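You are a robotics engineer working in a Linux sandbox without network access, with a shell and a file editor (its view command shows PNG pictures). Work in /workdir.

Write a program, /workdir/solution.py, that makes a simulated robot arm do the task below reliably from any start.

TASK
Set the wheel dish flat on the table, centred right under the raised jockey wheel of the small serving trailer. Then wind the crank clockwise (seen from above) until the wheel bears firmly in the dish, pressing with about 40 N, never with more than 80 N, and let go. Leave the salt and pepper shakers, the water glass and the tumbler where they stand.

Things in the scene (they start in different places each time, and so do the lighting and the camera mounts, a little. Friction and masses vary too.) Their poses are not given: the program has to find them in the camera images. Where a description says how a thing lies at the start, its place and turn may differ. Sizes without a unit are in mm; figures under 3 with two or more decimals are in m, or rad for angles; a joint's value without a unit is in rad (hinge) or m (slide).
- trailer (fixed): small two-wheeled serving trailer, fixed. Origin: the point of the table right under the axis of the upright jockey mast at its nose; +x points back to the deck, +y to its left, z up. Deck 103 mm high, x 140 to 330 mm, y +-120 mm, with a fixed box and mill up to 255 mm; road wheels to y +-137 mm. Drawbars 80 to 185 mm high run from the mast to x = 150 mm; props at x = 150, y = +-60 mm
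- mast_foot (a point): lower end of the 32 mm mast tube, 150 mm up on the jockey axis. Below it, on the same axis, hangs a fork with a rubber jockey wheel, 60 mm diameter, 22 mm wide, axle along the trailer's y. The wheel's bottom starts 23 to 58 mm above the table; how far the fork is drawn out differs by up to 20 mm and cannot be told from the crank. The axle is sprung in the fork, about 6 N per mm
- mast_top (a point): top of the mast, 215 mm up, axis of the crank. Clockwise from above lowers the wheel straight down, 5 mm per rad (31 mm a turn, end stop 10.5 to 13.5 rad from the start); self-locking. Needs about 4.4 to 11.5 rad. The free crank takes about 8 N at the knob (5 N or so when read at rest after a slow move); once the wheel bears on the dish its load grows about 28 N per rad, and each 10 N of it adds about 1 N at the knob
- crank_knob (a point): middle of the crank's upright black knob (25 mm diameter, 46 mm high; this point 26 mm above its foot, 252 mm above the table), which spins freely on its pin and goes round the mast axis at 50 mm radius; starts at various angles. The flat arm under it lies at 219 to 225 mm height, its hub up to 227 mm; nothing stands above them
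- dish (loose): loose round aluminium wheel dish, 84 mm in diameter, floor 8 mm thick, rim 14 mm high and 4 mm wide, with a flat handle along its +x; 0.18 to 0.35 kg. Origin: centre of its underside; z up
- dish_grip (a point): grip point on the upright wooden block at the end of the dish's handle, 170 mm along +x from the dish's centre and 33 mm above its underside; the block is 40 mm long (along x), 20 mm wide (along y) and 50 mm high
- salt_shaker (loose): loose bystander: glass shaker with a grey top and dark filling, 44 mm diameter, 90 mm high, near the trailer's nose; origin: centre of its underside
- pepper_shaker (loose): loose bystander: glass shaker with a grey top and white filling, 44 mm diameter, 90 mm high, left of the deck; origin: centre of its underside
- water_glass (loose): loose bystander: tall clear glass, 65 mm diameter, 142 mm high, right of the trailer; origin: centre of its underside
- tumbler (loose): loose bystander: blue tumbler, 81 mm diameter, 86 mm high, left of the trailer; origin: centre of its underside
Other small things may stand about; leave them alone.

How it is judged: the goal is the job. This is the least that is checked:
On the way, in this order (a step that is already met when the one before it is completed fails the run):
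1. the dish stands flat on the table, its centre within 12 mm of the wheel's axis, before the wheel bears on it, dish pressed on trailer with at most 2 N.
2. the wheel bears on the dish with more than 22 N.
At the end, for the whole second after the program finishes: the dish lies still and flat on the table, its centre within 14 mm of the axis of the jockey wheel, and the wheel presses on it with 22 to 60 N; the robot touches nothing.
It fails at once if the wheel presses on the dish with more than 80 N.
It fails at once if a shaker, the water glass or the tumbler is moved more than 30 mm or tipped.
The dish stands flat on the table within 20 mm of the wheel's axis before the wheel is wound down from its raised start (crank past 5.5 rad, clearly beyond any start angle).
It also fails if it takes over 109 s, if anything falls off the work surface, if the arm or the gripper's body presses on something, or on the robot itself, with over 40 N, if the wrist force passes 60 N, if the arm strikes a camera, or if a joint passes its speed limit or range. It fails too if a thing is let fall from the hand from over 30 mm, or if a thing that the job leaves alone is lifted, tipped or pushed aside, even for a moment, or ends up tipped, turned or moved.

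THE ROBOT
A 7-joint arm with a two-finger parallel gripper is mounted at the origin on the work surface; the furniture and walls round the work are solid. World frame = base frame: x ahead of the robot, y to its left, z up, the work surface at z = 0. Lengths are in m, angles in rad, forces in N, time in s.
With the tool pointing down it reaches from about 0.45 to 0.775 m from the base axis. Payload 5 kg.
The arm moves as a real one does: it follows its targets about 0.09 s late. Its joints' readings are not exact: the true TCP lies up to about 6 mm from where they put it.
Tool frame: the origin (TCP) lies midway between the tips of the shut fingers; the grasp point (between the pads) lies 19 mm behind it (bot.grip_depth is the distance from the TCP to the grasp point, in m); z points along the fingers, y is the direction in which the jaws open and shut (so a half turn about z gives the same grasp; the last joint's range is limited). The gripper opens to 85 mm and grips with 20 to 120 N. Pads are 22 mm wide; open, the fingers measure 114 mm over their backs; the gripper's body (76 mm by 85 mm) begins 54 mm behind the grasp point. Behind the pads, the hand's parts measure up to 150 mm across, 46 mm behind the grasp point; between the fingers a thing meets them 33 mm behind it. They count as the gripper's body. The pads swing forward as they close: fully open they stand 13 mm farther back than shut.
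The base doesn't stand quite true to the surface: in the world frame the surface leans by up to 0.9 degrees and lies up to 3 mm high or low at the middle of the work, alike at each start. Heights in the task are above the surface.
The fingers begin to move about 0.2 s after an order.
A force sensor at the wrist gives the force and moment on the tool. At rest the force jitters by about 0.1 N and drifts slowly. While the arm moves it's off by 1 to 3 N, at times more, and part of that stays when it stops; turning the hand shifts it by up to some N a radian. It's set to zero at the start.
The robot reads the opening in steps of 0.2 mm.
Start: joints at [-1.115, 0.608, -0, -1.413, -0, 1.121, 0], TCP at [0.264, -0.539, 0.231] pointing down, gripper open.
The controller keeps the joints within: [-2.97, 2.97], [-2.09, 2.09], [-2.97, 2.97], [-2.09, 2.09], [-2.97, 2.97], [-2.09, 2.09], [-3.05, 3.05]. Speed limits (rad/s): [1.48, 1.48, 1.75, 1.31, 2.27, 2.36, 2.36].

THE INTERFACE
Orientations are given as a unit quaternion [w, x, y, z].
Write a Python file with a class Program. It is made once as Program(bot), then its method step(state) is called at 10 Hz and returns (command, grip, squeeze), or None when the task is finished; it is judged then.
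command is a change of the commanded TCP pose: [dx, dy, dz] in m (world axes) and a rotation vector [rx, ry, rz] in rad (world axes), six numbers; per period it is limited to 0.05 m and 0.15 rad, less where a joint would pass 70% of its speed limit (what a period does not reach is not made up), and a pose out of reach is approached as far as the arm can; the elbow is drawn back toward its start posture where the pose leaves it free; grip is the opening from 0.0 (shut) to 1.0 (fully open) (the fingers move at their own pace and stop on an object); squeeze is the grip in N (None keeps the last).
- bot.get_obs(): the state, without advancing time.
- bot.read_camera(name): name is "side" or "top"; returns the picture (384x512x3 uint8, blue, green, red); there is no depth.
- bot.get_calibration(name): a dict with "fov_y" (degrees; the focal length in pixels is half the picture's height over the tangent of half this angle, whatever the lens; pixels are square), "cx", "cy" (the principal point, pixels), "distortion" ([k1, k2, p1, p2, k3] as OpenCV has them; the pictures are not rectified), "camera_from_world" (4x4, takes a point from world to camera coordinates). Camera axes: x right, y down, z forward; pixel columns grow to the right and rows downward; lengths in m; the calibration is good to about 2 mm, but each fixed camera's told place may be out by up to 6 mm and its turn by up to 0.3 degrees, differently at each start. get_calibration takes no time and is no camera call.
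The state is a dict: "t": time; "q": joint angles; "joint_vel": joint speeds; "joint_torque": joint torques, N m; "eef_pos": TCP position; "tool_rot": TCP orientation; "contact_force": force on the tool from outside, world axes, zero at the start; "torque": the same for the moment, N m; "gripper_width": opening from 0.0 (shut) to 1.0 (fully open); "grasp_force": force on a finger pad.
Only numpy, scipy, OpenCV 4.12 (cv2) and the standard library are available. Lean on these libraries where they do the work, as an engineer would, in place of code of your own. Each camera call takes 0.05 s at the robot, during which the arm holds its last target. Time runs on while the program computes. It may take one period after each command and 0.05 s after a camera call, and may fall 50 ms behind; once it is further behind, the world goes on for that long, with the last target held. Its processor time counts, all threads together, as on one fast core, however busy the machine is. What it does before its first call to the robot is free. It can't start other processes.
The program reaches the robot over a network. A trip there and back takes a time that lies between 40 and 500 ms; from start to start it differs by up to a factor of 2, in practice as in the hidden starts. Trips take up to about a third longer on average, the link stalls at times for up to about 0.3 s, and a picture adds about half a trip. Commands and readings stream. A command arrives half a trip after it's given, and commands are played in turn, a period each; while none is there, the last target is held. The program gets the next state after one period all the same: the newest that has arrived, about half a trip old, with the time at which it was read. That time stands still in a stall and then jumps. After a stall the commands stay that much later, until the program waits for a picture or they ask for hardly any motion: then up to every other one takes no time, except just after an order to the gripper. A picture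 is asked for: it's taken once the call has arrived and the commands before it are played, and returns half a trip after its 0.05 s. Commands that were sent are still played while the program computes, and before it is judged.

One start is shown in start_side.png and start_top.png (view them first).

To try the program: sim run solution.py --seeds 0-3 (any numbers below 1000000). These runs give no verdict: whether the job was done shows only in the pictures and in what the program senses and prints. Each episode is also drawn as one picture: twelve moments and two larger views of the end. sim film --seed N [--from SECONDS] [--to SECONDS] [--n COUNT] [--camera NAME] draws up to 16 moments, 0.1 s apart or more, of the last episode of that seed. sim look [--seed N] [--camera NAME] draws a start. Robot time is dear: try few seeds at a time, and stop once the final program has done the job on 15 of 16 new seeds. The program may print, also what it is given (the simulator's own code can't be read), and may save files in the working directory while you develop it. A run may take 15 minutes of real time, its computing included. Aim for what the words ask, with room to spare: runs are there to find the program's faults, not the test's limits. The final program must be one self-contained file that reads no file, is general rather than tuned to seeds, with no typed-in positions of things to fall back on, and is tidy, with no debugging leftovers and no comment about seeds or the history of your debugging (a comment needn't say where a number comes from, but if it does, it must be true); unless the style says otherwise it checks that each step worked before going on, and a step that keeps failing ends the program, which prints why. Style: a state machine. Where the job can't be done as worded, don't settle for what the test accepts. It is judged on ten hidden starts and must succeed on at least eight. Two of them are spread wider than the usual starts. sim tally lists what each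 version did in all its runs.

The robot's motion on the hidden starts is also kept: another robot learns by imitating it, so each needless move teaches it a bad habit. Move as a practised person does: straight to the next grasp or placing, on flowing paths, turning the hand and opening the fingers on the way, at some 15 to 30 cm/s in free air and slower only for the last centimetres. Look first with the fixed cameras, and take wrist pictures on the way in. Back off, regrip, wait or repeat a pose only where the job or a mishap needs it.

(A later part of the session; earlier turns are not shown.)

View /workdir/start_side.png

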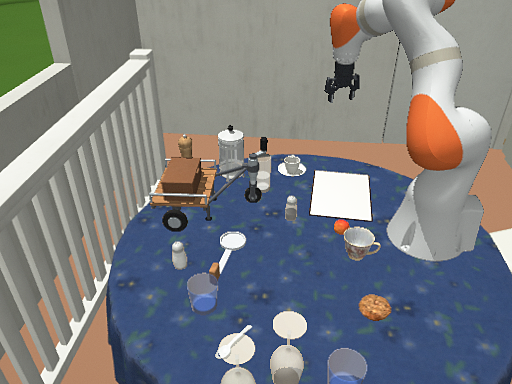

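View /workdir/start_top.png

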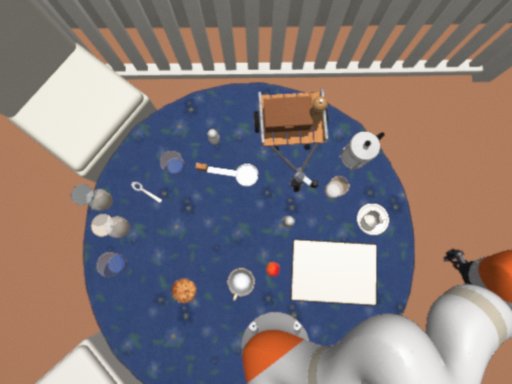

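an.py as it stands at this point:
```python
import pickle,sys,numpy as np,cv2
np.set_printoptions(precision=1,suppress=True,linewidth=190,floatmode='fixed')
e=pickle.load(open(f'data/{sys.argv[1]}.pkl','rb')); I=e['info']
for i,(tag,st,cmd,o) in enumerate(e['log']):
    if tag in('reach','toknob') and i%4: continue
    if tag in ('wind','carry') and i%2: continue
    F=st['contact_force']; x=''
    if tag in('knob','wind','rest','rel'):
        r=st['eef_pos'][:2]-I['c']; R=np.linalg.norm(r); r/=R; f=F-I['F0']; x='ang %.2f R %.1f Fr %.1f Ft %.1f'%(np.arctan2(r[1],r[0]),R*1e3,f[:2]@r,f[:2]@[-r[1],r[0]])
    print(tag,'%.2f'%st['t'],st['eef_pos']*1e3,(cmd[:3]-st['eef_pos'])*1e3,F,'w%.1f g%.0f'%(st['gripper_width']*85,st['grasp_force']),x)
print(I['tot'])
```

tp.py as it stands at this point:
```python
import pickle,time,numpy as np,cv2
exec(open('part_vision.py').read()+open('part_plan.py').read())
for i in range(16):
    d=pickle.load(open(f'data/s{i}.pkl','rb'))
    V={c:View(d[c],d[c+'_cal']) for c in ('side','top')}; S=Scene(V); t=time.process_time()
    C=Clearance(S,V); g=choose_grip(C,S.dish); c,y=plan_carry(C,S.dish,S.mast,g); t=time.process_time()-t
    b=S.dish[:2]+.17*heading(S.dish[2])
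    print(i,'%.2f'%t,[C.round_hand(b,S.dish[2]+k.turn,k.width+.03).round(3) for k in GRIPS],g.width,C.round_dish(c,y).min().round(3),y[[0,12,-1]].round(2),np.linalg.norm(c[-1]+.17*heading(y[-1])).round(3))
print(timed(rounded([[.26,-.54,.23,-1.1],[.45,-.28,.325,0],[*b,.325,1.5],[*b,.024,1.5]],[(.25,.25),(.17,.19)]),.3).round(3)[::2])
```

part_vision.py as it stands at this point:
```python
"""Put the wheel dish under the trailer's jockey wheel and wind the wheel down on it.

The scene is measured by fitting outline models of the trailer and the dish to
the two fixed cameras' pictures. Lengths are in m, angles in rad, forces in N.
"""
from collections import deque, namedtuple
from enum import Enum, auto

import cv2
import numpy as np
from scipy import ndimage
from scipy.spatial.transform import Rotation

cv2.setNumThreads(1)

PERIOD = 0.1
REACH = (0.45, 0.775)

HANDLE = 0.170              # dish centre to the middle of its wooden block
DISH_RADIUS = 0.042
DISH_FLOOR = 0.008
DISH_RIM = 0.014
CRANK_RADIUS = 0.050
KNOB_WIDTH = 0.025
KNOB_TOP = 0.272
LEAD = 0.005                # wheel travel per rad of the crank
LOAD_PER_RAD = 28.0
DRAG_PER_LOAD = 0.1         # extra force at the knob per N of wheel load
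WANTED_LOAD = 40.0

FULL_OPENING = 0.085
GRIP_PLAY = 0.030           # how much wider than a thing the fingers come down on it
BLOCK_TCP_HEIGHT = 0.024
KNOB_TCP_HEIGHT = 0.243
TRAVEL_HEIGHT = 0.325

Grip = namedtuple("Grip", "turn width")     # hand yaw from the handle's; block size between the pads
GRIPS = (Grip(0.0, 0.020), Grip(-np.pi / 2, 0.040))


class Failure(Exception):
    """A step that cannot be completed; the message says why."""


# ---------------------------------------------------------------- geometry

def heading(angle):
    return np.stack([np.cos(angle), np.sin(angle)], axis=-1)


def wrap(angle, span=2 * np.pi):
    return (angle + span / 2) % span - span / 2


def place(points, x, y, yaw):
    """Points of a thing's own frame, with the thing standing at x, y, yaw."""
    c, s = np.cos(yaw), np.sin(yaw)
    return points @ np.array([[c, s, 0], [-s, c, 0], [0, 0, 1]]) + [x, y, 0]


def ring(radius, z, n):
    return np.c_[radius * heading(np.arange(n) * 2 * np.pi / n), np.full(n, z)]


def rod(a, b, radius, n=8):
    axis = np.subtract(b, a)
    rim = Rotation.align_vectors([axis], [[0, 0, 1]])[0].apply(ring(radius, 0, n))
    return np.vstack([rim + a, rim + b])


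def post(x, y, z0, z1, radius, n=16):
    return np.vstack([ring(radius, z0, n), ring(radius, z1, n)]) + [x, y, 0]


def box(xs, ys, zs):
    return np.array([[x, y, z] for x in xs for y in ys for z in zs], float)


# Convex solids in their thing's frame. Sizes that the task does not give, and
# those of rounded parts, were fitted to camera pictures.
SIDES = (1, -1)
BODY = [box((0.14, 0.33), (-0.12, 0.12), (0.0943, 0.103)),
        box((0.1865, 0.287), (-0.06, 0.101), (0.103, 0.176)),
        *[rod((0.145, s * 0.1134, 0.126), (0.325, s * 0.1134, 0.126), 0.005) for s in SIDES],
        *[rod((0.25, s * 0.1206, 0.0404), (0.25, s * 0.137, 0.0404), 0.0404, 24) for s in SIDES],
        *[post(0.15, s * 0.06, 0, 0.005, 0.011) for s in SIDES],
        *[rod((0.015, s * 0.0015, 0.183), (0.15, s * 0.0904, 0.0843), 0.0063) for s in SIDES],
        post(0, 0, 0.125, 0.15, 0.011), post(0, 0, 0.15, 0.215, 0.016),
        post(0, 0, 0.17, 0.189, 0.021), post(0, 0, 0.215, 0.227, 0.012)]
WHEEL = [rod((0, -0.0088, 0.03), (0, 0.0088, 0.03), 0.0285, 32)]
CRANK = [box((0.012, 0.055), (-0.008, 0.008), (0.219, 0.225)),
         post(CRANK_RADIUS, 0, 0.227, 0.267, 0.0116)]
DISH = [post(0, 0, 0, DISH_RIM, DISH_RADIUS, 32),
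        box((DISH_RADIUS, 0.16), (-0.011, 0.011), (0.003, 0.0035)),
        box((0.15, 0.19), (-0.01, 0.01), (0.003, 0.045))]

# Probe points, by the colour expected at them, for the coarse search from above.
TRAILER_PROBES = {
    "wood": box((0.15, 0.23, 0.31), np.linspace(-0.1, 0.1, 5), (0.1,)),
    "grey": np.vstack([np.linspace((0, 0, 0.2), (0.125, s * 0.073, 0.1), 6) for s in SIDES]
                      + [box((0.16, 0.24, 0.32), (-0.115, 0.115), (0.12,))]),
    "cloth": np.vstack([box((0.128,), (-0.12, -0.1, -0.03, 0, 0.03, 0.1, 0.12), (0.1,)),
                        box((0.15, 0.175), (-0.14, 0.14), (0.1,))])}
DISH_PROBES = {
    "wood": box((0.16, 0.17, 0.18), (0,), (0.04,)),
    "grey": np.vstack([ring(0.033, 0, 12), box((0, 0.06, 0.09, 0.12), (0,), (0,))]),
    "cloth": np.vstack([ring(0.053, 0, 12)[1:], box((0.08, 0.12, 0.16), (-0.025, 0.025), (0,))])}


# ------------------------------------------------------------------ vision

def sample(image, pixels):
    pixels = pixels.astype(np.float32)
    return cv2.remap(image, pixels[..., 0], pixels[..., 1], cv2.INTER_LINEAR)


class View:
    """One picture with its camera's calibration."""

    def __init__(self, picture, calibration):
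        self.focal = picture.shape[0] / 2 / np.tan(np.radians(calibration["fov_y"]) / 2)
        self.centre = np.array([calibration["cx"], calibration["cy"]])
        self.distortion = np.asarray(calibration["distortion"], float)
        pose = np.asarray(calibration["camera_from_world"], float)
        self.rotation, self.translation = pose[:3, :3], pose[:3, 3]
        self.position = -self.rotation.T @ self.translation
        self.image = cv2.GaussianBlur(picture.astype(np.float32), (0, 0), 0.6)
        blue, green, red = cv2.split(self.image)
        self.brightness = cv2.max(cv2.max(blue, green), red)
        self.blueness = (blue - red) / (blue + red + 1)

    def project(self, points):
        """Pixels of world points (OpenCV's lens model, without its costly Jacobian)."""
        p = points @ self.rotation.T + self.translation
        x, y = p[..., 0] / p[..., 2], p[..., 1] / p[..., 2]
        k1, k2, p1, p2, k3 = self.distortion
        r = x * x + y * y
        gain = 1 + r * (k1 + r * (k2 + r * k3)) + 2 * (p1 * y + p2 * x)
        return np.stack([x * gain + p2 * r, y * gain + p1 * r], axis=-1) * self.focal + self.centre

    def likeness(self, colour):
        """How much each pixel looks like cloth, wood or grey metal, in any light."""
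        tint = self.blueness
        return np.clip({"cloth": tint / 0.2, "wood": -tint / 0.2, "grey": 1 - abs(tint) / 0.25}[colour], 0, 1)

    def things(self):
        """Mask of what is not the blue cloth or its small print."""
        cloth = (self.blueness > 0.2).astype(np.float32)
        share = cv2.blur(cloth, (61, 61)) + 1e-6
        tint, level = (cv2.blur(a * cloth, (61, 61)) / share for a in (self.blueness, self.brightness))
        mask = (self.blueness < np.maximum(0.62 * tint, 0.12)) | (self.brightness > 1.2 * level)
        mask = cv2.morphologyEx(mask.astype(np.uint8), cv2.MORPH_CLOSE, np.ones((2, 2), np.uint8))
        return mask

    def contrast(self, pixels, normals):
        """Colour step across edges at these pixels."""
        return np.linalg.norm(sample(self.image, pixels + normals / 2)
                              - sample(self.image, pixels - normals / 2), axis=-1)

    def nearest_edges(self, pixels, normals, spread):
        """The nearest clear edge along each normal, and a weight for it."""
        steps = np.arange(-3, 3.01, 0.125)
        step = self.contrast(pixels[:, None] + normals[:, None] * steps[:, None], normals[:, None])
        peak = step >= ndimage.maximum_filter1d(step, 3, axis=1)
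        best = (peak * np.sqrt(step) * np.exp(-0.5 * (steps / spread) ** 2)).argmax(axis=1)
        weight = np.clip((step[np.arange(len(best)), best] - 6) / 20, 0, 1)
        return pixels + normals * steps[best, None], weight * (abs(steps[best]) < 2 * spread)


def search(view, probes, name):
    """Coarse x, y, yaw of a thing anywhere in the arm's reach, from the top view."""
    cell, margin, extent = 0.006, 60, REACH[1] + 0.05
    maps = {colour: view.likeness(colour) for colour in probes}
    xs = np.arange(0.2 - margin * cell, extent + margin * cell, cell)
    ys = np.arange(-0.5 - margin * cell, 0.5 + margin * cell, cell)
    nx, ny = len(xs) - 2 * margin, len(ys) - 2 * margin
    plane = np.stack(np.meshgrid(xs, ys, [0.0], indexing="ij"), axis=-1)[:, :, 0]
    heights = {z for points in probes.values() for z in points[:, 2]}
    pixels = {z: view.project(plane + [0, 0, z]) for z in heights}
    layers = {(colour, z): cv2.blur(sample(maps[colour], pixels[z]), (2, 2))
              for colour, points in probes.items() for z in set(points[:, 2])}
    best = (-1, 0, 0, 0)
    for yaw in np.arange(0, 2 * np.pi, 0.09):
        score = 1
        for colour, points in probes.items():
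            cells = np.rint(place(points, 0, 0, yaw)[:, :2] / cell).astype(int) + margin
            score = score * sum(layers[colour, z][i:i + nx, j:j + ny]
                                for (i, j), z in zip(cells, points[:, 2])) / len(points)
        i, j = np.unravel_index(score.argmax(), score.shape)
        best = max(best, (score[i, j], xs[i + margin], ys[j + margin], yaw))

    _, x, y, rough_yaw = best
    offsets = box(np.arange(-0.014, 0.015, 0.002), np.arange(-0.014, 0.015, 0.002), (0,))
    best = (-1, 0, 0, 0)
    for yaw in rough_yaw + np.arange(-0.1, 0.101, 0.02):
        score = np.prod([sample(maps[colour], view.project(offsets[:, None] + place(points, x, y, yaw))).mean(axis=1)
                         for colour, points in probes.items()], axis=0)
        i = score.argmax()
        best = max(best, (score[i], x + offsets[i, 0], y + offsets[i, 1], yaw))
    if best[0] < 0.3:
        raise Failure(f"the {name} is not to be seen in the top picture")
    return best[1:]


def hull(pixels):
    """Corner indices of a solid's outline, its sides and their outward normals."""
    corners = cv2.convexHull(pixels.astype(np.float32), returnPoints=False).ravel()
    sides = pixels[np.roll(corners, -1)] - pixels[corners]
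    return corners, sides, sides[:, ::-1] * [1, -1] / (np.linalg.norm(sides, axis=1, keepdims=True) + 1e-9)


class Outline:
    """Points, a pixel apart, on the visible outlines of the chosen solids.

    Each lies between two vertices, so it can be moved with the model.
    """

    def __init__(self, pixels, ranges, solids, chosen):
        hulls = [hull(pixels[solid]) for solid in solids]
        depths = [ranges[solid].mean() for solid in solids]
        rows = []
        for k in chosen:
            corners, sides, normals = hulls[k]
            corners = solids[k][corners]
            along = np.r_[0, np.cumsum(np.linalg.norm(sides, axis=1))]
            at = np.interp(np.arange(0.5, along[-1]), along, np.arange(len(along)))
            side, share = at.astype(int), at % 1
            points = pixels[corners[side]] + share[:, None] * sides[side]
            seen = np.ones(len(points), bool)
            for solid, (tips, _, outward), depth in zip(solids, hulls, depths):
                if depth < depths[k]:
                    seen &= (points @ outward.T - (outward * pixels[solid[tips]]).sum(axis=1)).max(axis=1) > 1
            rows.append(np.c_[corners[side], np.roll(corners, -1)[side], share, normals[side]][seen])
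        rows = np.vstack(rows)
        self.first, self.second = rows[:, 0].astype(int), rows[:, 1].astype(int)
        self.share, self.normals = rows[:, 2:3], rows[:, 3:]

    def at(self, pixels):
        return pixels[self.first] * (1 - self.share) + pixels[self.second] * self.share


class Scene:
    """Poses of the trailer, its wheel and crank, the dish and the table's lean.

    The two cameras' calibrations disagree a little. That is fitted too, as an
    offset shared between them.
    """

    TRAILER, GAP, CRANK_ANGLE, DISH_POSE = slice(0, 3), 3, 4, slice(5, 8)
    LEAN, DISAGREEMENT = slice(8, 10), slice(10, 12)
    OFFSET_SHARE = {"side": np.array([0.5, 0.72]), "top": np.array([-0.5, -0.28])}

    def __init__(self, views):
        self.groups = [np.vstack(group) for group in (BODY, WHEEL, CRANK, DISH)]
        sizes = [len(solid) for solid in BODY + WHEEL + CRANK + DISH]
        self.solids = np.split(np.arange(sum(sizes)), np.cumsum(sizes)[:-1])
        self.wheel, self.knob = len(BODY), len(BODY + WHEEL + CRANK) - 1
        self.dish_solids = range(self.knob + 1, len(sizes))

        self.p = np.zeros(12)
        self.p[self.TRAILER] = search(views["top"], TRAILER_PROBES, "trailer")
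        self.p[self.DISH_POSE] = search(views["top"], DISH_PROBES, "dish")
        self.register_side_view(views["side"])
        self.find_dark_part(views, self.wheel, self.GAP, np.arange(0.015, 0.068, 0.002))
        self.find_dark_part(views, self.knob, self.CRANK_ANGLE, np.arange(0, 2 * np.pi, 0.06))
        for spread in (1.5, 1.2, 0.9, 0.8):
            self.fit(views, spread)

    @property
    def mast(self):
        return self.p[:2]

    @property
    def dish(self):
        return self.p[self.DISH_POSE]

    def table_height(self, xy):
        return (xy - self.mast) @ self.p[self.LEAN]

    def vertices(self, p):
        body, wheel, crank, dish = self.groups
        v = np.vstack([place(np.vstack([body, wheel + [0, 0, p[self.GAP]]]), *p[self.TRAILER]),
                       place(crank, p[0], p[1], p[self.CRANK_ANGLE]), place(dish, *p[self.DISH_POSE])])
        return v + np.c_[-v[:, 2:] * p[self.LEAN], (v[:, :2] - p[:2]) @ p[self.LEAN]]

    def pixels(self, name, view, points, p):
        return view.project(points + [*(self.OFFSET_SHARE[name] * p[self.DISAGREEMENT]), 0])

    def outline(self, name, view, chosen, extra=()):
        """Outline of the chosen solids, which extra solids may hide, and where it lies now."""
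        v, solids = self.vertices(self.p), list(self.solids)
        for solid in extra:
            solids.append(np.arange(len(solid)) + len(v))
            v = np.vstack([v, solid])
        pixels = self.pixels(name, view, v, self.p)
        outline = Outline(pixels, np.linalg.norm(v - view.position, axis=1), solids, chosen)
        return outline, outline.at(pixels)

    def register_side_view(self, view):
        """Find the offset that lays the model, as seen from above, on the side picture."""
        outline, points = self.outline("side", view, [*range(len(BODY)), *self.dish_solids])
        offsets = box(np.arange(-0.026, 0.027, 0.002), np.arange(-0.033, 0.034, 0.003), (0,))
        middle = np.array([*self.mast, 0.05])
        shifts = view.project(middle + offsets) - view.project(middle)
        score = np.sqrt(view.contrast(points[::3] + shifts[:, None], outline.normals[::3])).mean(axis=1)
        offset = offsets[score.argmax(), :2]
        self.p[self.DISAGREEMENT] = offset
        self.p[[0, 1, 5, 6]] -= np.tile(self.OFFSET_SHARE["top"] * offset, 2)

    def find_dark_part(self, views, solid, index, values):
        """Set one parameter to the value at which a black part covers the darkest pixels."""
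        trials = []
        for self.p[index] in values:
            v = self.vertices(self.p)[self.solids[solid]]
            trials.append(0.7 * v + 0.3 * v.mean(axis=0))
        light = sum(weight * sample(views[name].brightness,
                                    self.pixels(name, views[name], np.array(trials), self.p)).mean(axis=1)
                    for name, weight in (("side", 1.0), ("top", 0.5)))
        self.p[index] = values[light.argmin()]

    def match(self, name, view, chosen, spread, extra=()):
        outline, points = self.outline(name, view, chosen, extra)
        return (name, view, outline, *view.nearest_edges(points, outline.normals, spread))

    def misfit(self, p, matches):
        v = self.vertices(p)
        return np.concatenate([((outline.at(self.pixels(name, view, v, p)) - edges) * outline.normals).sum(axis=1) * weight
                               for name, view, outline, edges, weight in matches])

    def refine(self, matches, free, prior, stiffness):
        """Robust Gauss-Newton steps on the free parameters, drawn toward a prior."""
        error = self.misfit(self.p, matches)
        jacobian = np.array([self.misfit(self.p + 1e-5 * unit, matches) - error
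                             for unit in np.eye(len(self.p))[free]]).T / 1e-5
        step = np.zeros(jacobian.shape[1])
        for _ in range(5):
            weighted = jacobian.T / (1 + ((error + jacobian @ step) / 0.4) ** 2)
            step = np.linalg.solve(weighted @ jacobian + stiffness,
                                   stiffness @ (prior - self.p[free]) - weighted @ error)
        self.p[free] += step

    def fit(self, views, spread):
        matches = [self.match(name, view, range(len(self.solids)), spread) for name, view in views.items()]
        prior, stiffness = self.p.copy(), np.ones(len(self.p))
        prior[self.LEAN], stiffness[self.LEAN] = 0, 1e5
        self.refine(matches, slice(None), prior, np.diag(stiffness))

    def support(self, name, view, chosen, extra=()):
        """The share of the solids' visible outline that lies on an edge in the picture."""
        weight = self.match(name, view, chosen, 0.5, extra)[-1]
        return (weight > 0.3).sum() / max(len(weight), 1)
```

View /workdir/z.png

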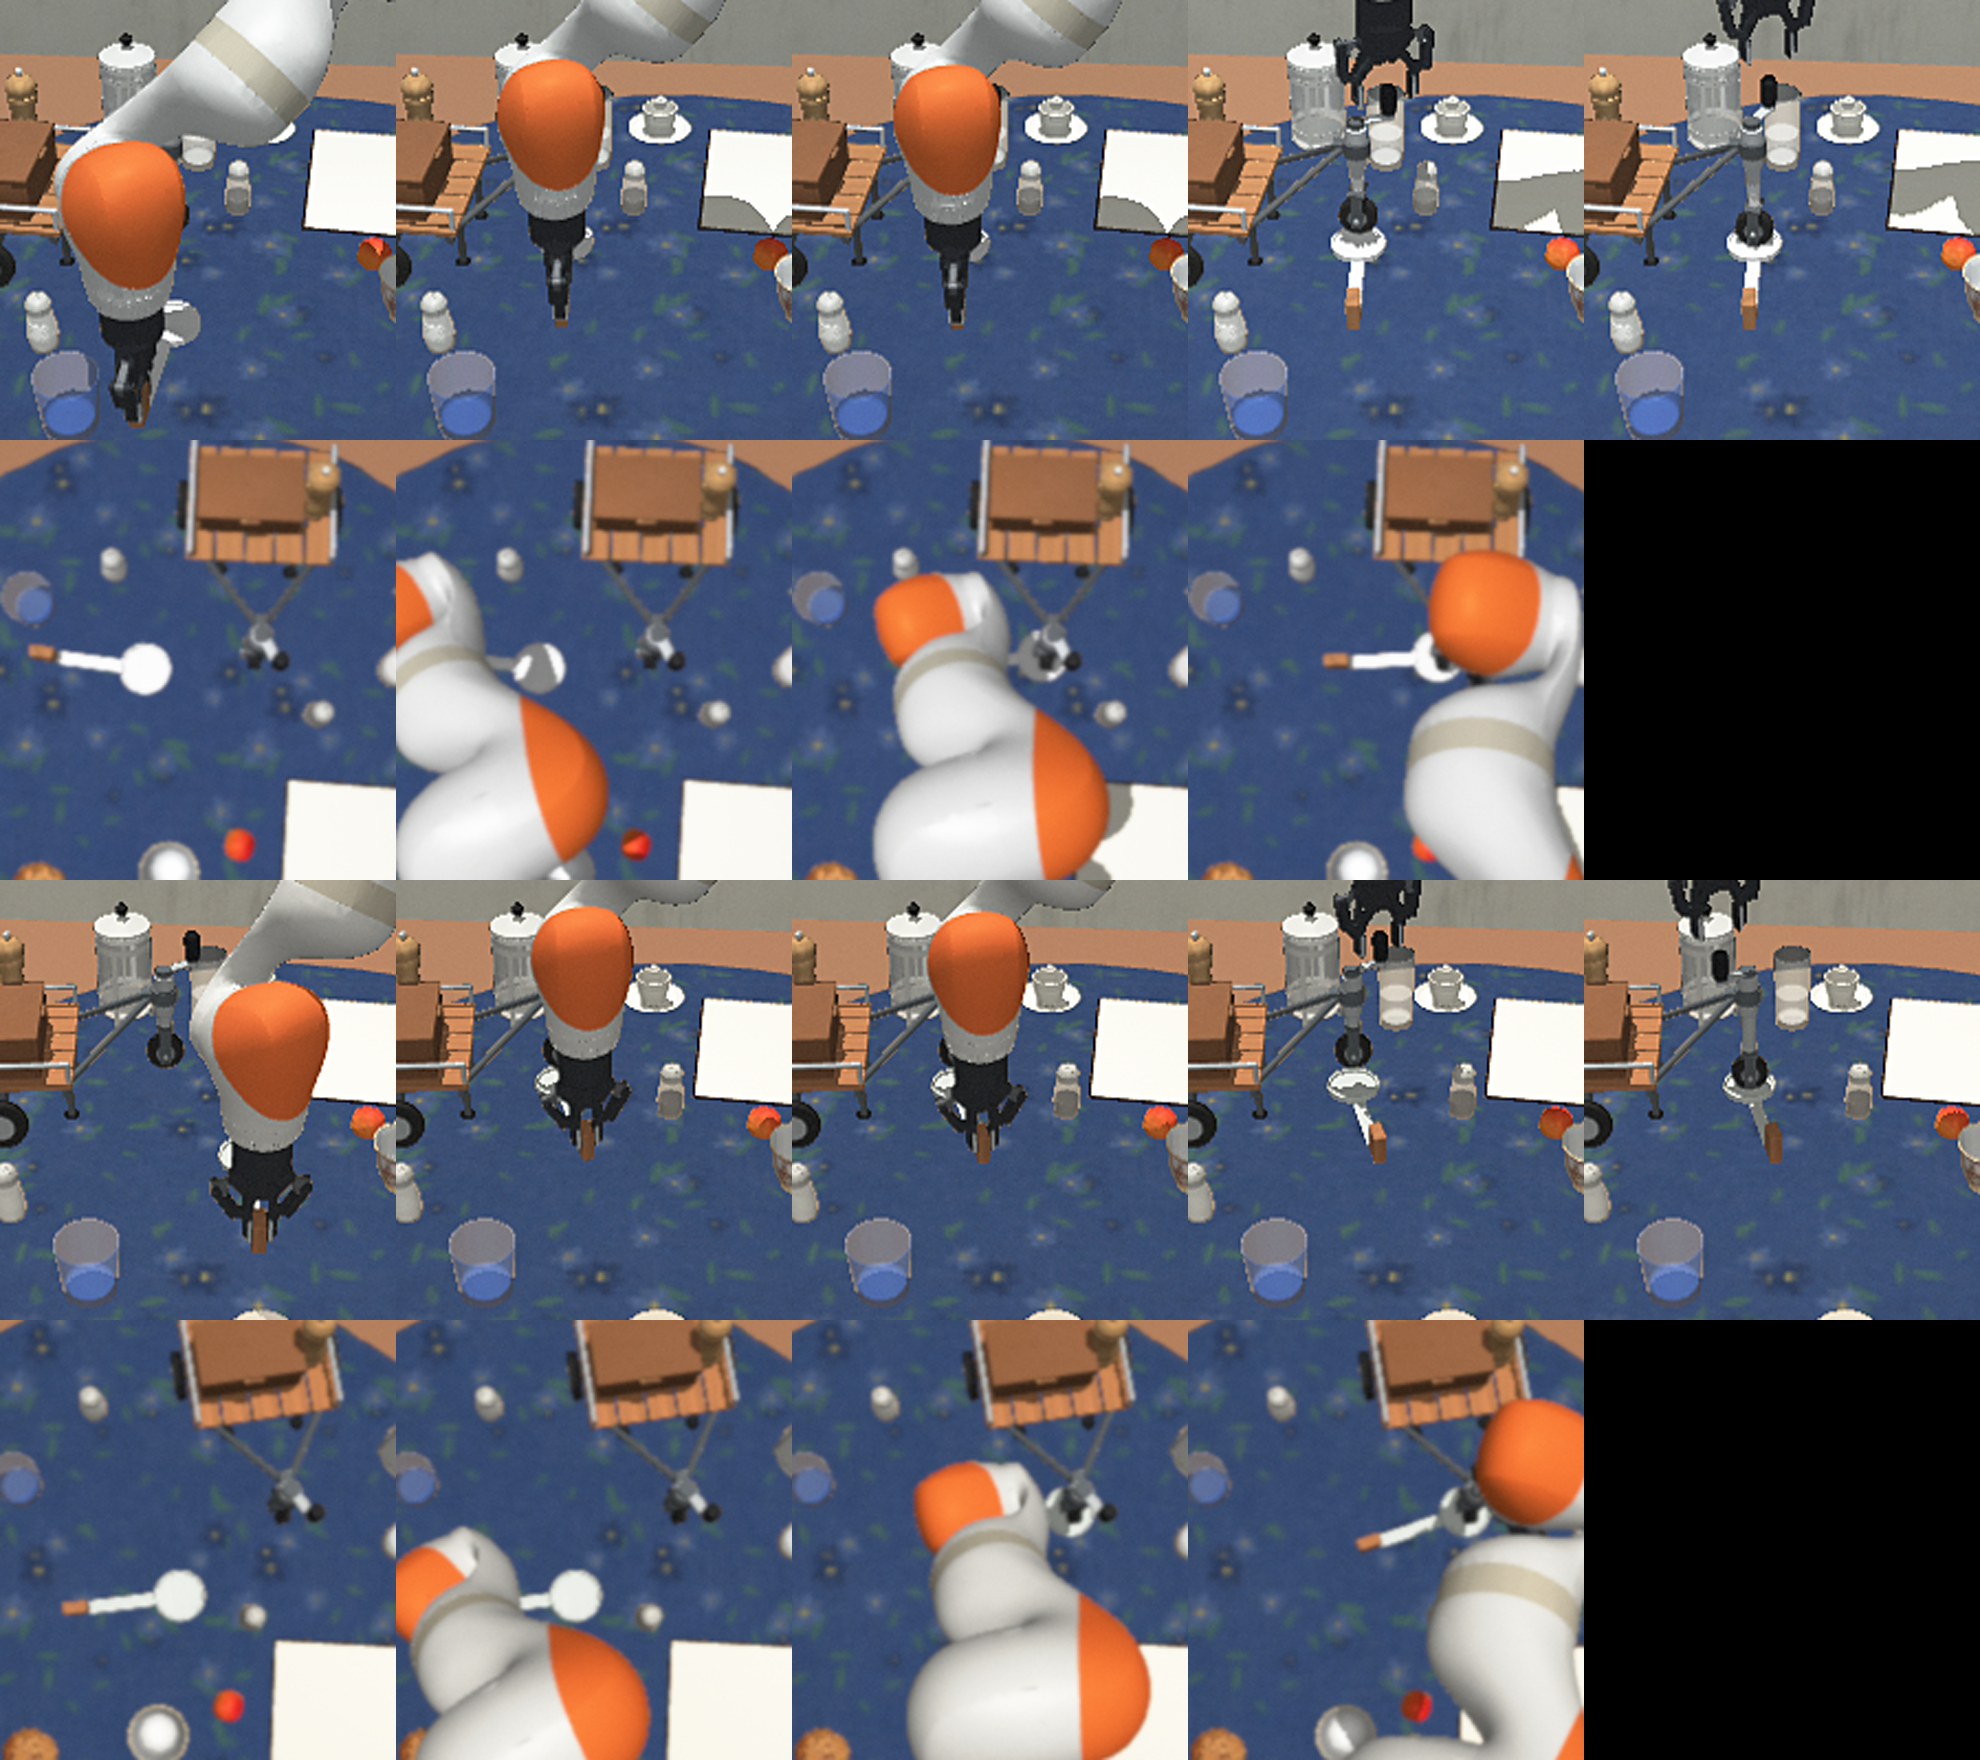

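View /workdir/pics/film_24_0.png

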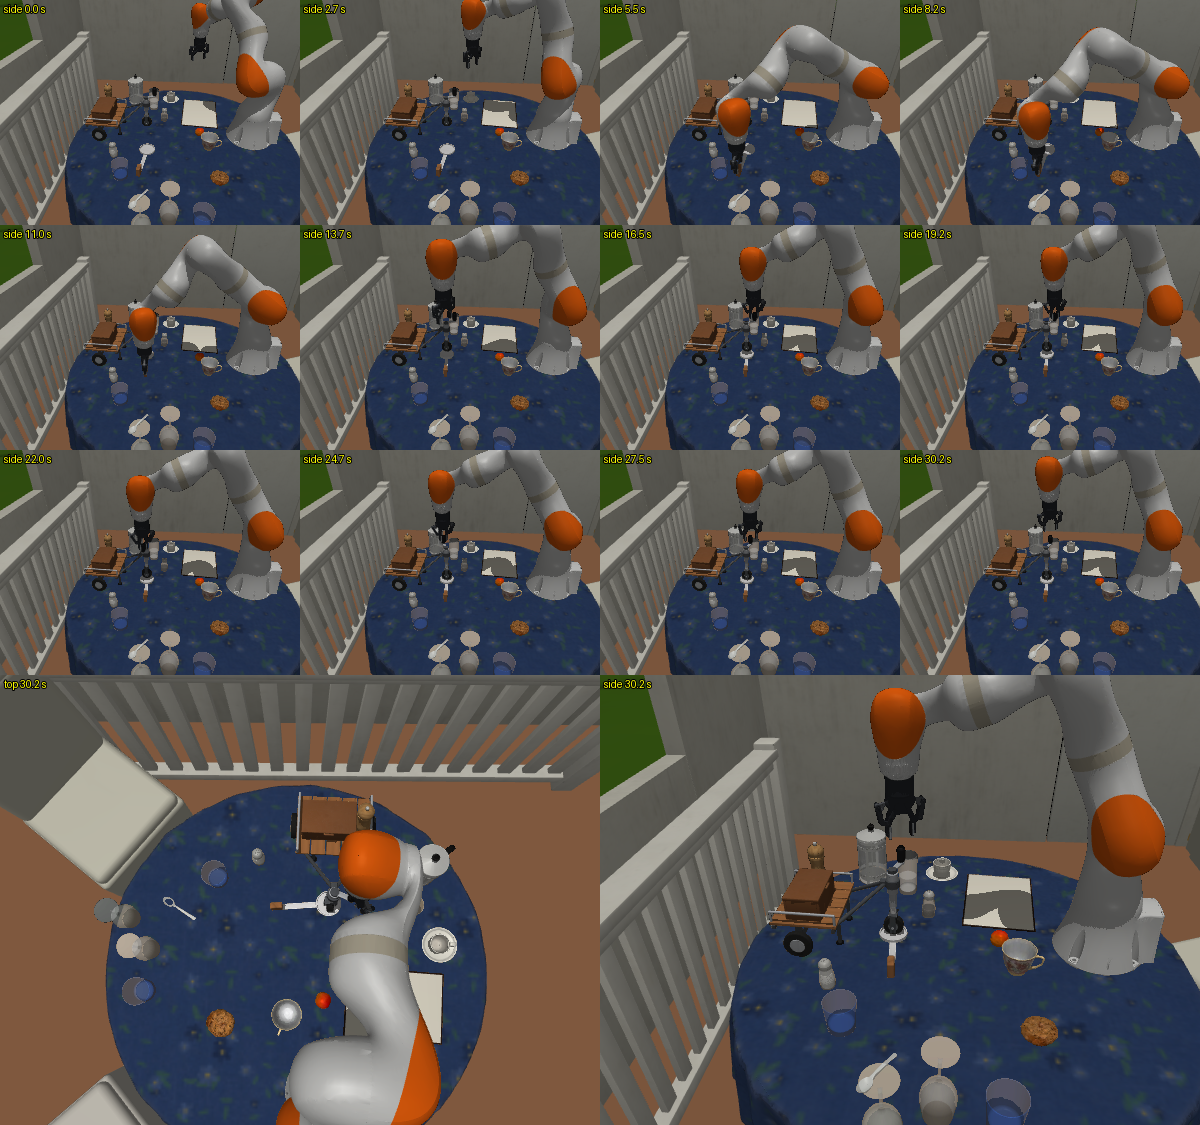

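```bash
cd /workdir; python3 - <<'E'
s=open('part_vision.py').read()
# outline without extra occluders; dish tracking
a=s.index('    def outline(self, name'); b=s.index('    def register_side_view')
s=s[:a]+'''    def outline(self, name, view, chosen):
        """The visible outline of the chosen solids, and where it lies in the picture."""
        v = self.vertices(self.p)
        pixels = self.pixels(name, view, v, self.p)
        outline = Outline(pixels, np.linalg.norm(v - view.position, axis=1), self.solids, chosen)
        return outline, outline.at(pixels)

'''+s[b:]
a=s.index('    def match(self, name')
s=s[:a]+'''    def match(self, name, view, chosen, spread, on_cloth=False):
        outline, points = self.outline(name, view, chosen)
        return Match(name, view, outline, *view.nearest_edges(points, outline.normals, spread, on_cloth))

    def misfit(self, p, matches):
        v = self.vertices(p)
        return np.concatenate([((m.outline.at(self.pixels(m.name, m.view, v, p)) - m.edges)
                                * m.outline.normals).sum(axis=1) * m.weight for m in matches])

    def refine(self, matches, free, prior, stiffness):
        """A robust Gauss-Newton step on the free parameters, drawn toward a prior."""
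        error = self.misfit(self.p, matches)
        jacobian = np.array([self.misfit(self.p + 1e-5 * unit, matches) - error
                             for unit in np.eye(len(self.p))[free]]).T / 1e-5
        step = np.zeros(jacobian.shape[1])
        for _ in range(5):
            weighted = jacobian.T / (1 + ((error + jacobian @ step) / 0.4) ** 2)
            step = np.linalg.solve(weighted @ jacobian + np.diag(stiffness),
                                   stiffness * (prior - self.p[free]) - weighted @ error)
        self.p[free] += step

    def fit(self, views, spread):
        matches = [self.match(name, view, range(len(self.solids)), spread) for name, view in views.items()]
        prior, stiffness = self.p.copy(), np.ones(len(self.p))
        prior[self.LEAN], stiffness[self.LEAN] = 0, 1e5
        self.refine(matches, slice(None), prior, stiffness)

    def check(self, view):
        """Make sure that the fitted outlines lie on edges of the side picture."""
        for name, chosen in (("trailer", range(len(BODY))), ("jockey wheel", [self.wheel]), ("crank knob", [self.knob])):
            if np.mean(self.match("side", view, chosen, 0.5).weight > 0.3) < 0.5:
                raise Setback(f"the {name} does not fit the side picture")

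    def track_dish(self, views, expected):
        """Find the dish near an expected pose, though the arm may hide much of it.

        Returns whether enough of its rim was seen to fix its centre.
        """
        self.p[self.DISH_POSE] = expected
        rim = self.dish_solids[:1]
        offsets = box(np.arange(-0.021, 0.022, 0.0015), np.arange(-0.021, 0.022, 0.0015), (0,))
        middle, score = np.array([*expected[:2], 0]), 0
        for name, view in views.items():
            outline, points = self.outline(name, view, rim)
            shifts = view.project(middle + offsets) - view.project(middle)
            score = score + view.contrast(points + shifts[:, None], outline.normals, True).clip(0, 25).sum(axis=1)
        self.p[self.DISH_CENTRE] += offsets[score.argmax(), :2]
        for spread in (1.0, 0.6):
            matches = [self.match(name, view, rim, spread, True) for name, view in views.items()]
            self.refine(matches, self.DISH_CENTRE, expected[:2], np.full(2, 1e3))
        normals = np.vstack([m.outline.normals[m.weight > 0.3] for m in matches])
        return np.linalg.eigvalsh(normals.T @ normals)[0] > 10
'''
s=s.replace("LEAN, DISAGREEMENT = slice(8, 10), slice(10, 12)","DISH_CENTRE, LEAN, DISAGREEMENT = slice(5, 7), slice(8, 10), slice(10, 12)")
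s=s.replace('''            self.fit(views, spread)
''','''            self.fit(views, spread)
        self.check(views["side"])
''')
s=s.replace('''    def contrast(self, pixels, normals):
        """Colour step across edges at these pixels."""
        return np.linalg.norm(sample(self.image, pixels + normals / 2)
                              - sample(self.image, pixels - normals / 2), axis=-1)

    def nearest_edges(self, pixels, normals, spread):''','''    def contrast(self, pixels, normals, on_cloth=False):
        """Colour step across edges; on_cloth counts only a step outward to blue, so no shadows."""
        step = sample(self.image, pixels + normals / 2) - sample(self.image, pixels - normals / 2)
        return 1.5 * (step[..., 0] - step[..., 2]).clip(0) if on_cloth else np.linalg.norm(step, axis=-1)

    def nearest_edges(self, pixels, normals, spread, on_cloth):''')
s=s.replace("steps[:, None], normals[:, None])","steps[:, None], normals[:, None], on_cloth)")
s=s.replace('''class Failure(Exception):
    """A step that cannot be completed; the message says why."""''','''Match = namedtuple("Match", "name view outline edges weight")


class Setback(Exception):
    """A step did not work and is worth another try; the message says why."""


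class Failure(Exception):
    """The job cannot go on; the message says why."""''')
s=s.replace("0.040))\n\n\nMatch","0.040))\nMatch")
s=s.replace('raise Failure(f"the {name} is not','raise Setback(f"the {name} is not')
s=s.replace('''        mask = cv2.morphologyEx(mask.astype(np.uint8), cv2.MORPH_CLOSE, np.ones((2, 2), np.uint8))
        return mask''','''        return mask.astype(np.uint8)''')
s=s.replace("TRAVEL_HEIGHT = 0.325","TRAVEL_HEIGHT = 0.315")
open('part_vision.py','w').write(s)
E
cat > t5.py <<'E'
import pickle,time,numpy as np,cv2,sys
exec(open('part_vision.py').read()+open('part_plan.py').read())
np.set_printoptions(precision=1,suppress=True,linewidth=190)
for n in sys.argv[1:]:
    e=pickle.load(open(f'data/{n}.pkl','rb')); P=e['pics']
    S=Scene({p[1]:View(p[2],e['cal'][p[1]]) for p in P[:2]}); d0=S.dish.copy()
    for p in P:
        ex=d0 if p[0] in('start','grip') else np.r_[S.mast,d0[2]+.2]
        t=time.process_time(); ok=S.track_dish({p[1]:View(p[2],e['cal'][p[1]])},ex)
        print(n,p[:2],ok,(S.dish-ex)[:2]*1e3,'%.3f'%(time.process_time()-t))
E
OMP_NUM_THREADS=1 python3 t5.py e58153 e58796; python3 an.py e58153 | grep -E "^(grip|hover|set|knob|wind|rest)" | awk 'NR%2' | cut -c1-150
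```

```text
e58153 ('start', 'side') True [ 0.3 -1.5] 0.026
e58153 ('start', 'top') True [-0.6 -1.2] 0.024
e58153 ('grip', 'side') True [3.  2.7] 0.017
e58153 ('grip', 'top') True [1.4 2.6] 0.015
e58153 ('hover', 'side') False [ 2.3 -3.9] 0.016
e58153 ('set', 'side') True [2.3 3.8] 0.018
e58153 ('set', 'top') True [-0.5  6.7] 0.018
e58153 ('toknob', 'side') True [1.5 4.2] 0.019
e58153 ('toknob', 'top') True [-1.2  9.9] 0.017
e58153 ('rel', 'side') True [1.9 3.1] 0.019
e58796 ('start', 'side') True [0.1 0.5] 0.027
e58796 ('start', 'top') True [ 1.1 -2.7] 0.028
e58796 ('grip', 'side') False [0.1 0.3] 0.026
e58796 ('grip', 'top') True [ 0.6 -2.4] 0.029
e58796 ('hover', 'side') False [ 3.  -5.1] 0.023
e58796 ('set', 'side') False [1.4 1. ] 0.016
e58796 ('set', 'top') False [ 1.1 -0.7] 0.024
e58796 ('toknob', 'side') True [ 1.2 -1. ] 0.024
e58796 ('toknob', 'top') True [1.7 0.9] 0.020
e58796 ('rel', 'side') True [ 0.9 -1.8] 0.020
grip 5.61 [582.9 332.5  37.9] [  0.1   0.1 -12.8] [-1.0  0.2 -0.5] w70.0 g0 
grip 5.80 [583.0 332.5  28.4] [ 0.0  0.0 -3.4] [-0.9 -0.0 -0.7] w70.0 g0 
grip 6.02 [583.0 332.5  25.0] [0.0 0.0 0.0] [-0.9 -0.1 -0.2] w70.0 g0 
grip 6.22 [583.0 332.5  25.0] [0.0 0.0 0.0] [-2.1 -2.7 -0.2] w45.9 g0 
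grip 6.42 [583.3 332.6  25.4] [-0.2 -0.1 -0.3] [-0.8 -0.0  6.9] w38.6 g91 
grip 6.61 [583.3 332.6  25.4] [-0.2 -0.1 -0.3] [-0.8  0.1  6.8] w38.6 g91 
grip 6.81 [583.3 332.6  25.4] [-0.2 -0.1 -0.3] [-0.8 -0.3  6.9] w38.6 g91 
hover 9.80 [569.5 154.5  31.8] [ 0.3 -0.5 -2.1] [-0.7 -0.9 -3.0] w38.6 g91 
hover 10.38 [569.7 154.0  31.8] [ 0.1 -0.0 -7.3] [-0.8 -0.4 -2.4] w38.6 g91 
set 10.57 [569.7 154.0  28.6] [ 0.0 -0.0 -4.1] [-1.2 -0.4 -2.5] w38.6 g91 
knob 15.68 [535.9 -36.1 243.0] [ 0.0 -0.0 -0.0] [-0.1 -0.2  0.4] w70.0 g0 ang -2.72 R 44.2 Fr 0.0 Ft 0.0
knob 15.88 [535.9 -36.1 243.0] [ 0.0 -0.0  0.0] [-0.4 -0.1  0.3] w70.0 g0 ang -2.72 R 44.2 Fr 0.2 Ft -0.2
knob 16.05 [535.9 -36.1 243.0] [ 0.0 -0.0  0.0] [-0.6 -0.0  0.0] w70.0 g0 ang -2.72 R 44.2 Fr 0.3 Ft -0.4
knob 16.27 [535.9 -36.1 243.0] [0.0 0.0 0.0] [-0.4 -0.0  0.2] w44.5 g0 ang -2.72 R 44.2 Fr 0.2 Ft -0.3
knob 16.49 [534.1 -37.2 243.2] [ 1.2  0.9 -0.2] [-31.1 -15.6  27.8] w28.6 g18 ang -2.71 R 46.3 Fr 34.6 Ft 1.1
knob 16.69 [534.1 -37.3 243.2] [-0.0  0.3 -0.2] [-31.3 -15.2  27.6] w28.6 g18 ang -2.71 R 46.3 Fr 34.6 Ft 0.7
knob 16.89 [533.5 -37.5 243.3] [-0.7  0.0 -0.3] [-30.8 -15.8  29.3] w27.1 g18 ang -2.71 R 47.0 Fr 34.4 Ft 1.4
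knob 17.09 [532.3 -38.1 243.3] [-0.7  0.0 -0.3] [-31.4 -15.7  32.3] w24.7 g18 ang -2.71 R 48.3 Fr 34.9 Ft 1.1
knob 17.29 [531.7 -38.4 243.4] [-1.1 -0.1 -0.4] [-19.1 -10.4  25.0] w24.5 g18 ang -2.71 R 48.9 Fr 21.5 Ft 1.3
knob 17.48 [531.3 -38.5 243.5] [-1.2 -0.2 -0.5] [-7.9 -5.3 18.3] w24.3 g19 ang -2.71 R 49.3 Fr 9.2 Ft 1.4
knob 17.68 [531.1 -38.7 243.5] [-1.0 -0.1 -0.5] [-0.1 -1.9 13.8] w24.3 g19 ang -2.71 R 49.7 Fr 0.7 Ft 1.6
knob 17.89 [530.9 -38.7 243.6] [-0.7  0.0 -0.6] [ 4.1  0.4 11.6] w24.3 g19 ang -2.71 R 49.8 Fr -4.1 Ft 1.2
knob 18.08 [530.9 -38.7 243.6] [-0.5  0.1 -0.6] [ 5.0  0.3 11.0] w24.3 g19 ang -2.71 R 49.9 Fr -4.9 Ft 1.7
knob 18.29 [530.9 -38.7 243.6] [-0.4  0.2 -0.6] [ 3.7 -0.2 12.0] w24.3 g19 ang -2.71 R 49.8 Fr -3.5 Ft 1.6
knob 18.48 [530.9 -38.7 243.6] [-0.4  0.2 -0.6] [ 1.7 -1.2 13.0] w24.3 g19 ang -2.71 R 49.8 Fr -1.2 Ft 1.6
wind 18.68 [531.0 -38.7 243.5] [-0.9  1.3 -0.5] [ 0.6 -1.6 14.0] w24.3 g19 ang -2.71 R 49.7 Fr -0.1 Ft 1.6
wind 19.05 [530.9 -38.3 243.7] [-3.0  7.3 -0.3] [ 2.5 -8.4 13.9] w23.7 g40 ang -2.72 R 49.7 Fr 0.9 Ft 8.6
wind 19.48 [528.3 -31.8 243.8] [-2.1 10.6 -0.2] [ 0.3 -7.9  9.3] w23.7 g39 ang -2.86 R 49.9 Fr 1.7 Ft 7.5
wind 19.88 [526.2 -22.0 243.8] [ 0.6 14.0 -0.1] [-3.7 -8.4  7.8] w23.7 g39 ang -3.06 R 50.2 Fr 4.2 Ft 7.9
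wind 20.29 [526.4  -8.6 243.8] [ 5.8 15.8  0.1] [-8.3 -7.0  8.5] w23.7 g39 ang 2.96 R 50.7 Fr 6.8 Ft 8.2
wind 20.69 [531.6   6.9 243.9] [12.8 15.0  0.1] [-11.1  -3.2   9.2] w23.7 g39 ang 2.63 R 51.1 Fr 8.1 Ft 7.9
wind 21.05 [542.1  20.5 244.1] [19.7 10.6  0.1] [-12.7   1.1  10.4] w23.7 g40 ang 2.30 R 51.4 Fr 9.3 Ft 8.6
wind 21.48 [560.3  31.1 244.4] [21.0  1.6  0.1] [-10.6   5.3  11.2] w23.7 g40 ang 1.88 R 51.6 Fr 8.4 Ft 8.3
wind 21.89 [580.9  33.2 244.7] [19.1 -6.6 -0.1] [-7.6  6.5 11.3] w23.7 g40 ang 1.48 R 51.4 Fr 6.0 Ft 8.1
wind 22.15 [593.4  30.2 244.9] [ 21.3 -16.8  -0.1] [-6.0  8.2 11.3] w23.7 g40 ang 1.23 R 51.2 Fr 5.9 Ft 8.3
wind 22.68 [609.8  20.0 245.3] [ 13.3 -24.2  -0.2] [-1.6 10.1 10.3] w23.7 g39 ang 0.85 R 50.7 Fr 6.7 Ft 7.9
wind 23.08 [621.5   3.4 245.5] [  2.7 -27.2  -0.3] [ 4.5 11.1  8.1] w23.7 g39 ang 0.44 R 50.0 Fr 9.0 Ft 8.2
wind 23.47 [625.5 -15.2 245.7] [ -7.9 -27.0  -0.3] [9.0 8.1 4.8] w23.7 g39 ang 0.06 R 49.4 Fr 9.6 Ft 7.7
wind 23.88 [621.7 -35.5 245.7] [-17.3 -21.0  -0.3] [11.0  4.4  1.2] w23.7 g39 ang -0.37 R 48.7 Fr 8.7 Ft 8.3
wind 24.06 [617.5 -43.2 245.7] [-31.1 -21.3  -0.3] [10.3  3.0 -1.5] w23.7 g38 ang -0.55 R 48.4 Fr 7.2 Ft 8.1
wind 24.67 [596.9 -61.2 245.5] [-30.1  -3.5  -0.1] [ 9.0 -0.3 -5.9] w23.7 g38 ang -1.12 R 47.9 Fr 4.1 Ft 8.2
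rest 25.09 [576.4 -65.8 245.2] [-21.4   4.9  -0.1] [ 10.0  -3.9 -11.1] w23.7 g37 ang -1.57 R 47.8 Fr 3.8 Ft 10.1
rest 25.29 [566.6 -64.8 245.1] [-11.5   3.9   0.1] [  9.7  -5.7 -12.2] w23.7 g37 ang -1.77 R 47.8 Fr 3.4 Ft 10.8
rest 25.48 [558.1 -62.5 245.0] [-3.1  1.5  0.2] [  8.3  -6.3 -13.8] w23.7 g37 ang -1.96 R 48.0 Fr 2.5 Ft 10.1
rest 25.68 [555.5 -61.5 245.0] [-0.4  0.5  0.2] [  8.8  -7.1 -13.0] w23.7 g37 ang -2.02 R 48.2 Fr 2.4 Ft 11.0
rest 25.88 [555.4 -61.5 244.9] [-0.4  0.5  0.2] [  8.8  -7.0 -12.1] w23.7 g37 ang -2.02 R 48.2 Fr 2.3 Ft 11.0
rest 26.07 [555.4 -61.5 244.9] [-0.4  0.5  0.2] [  9.0  -7.4 -12.5] w23.7 g37 ang -2.02 R 48.2 Fr 2.6 Ft 11.3
```

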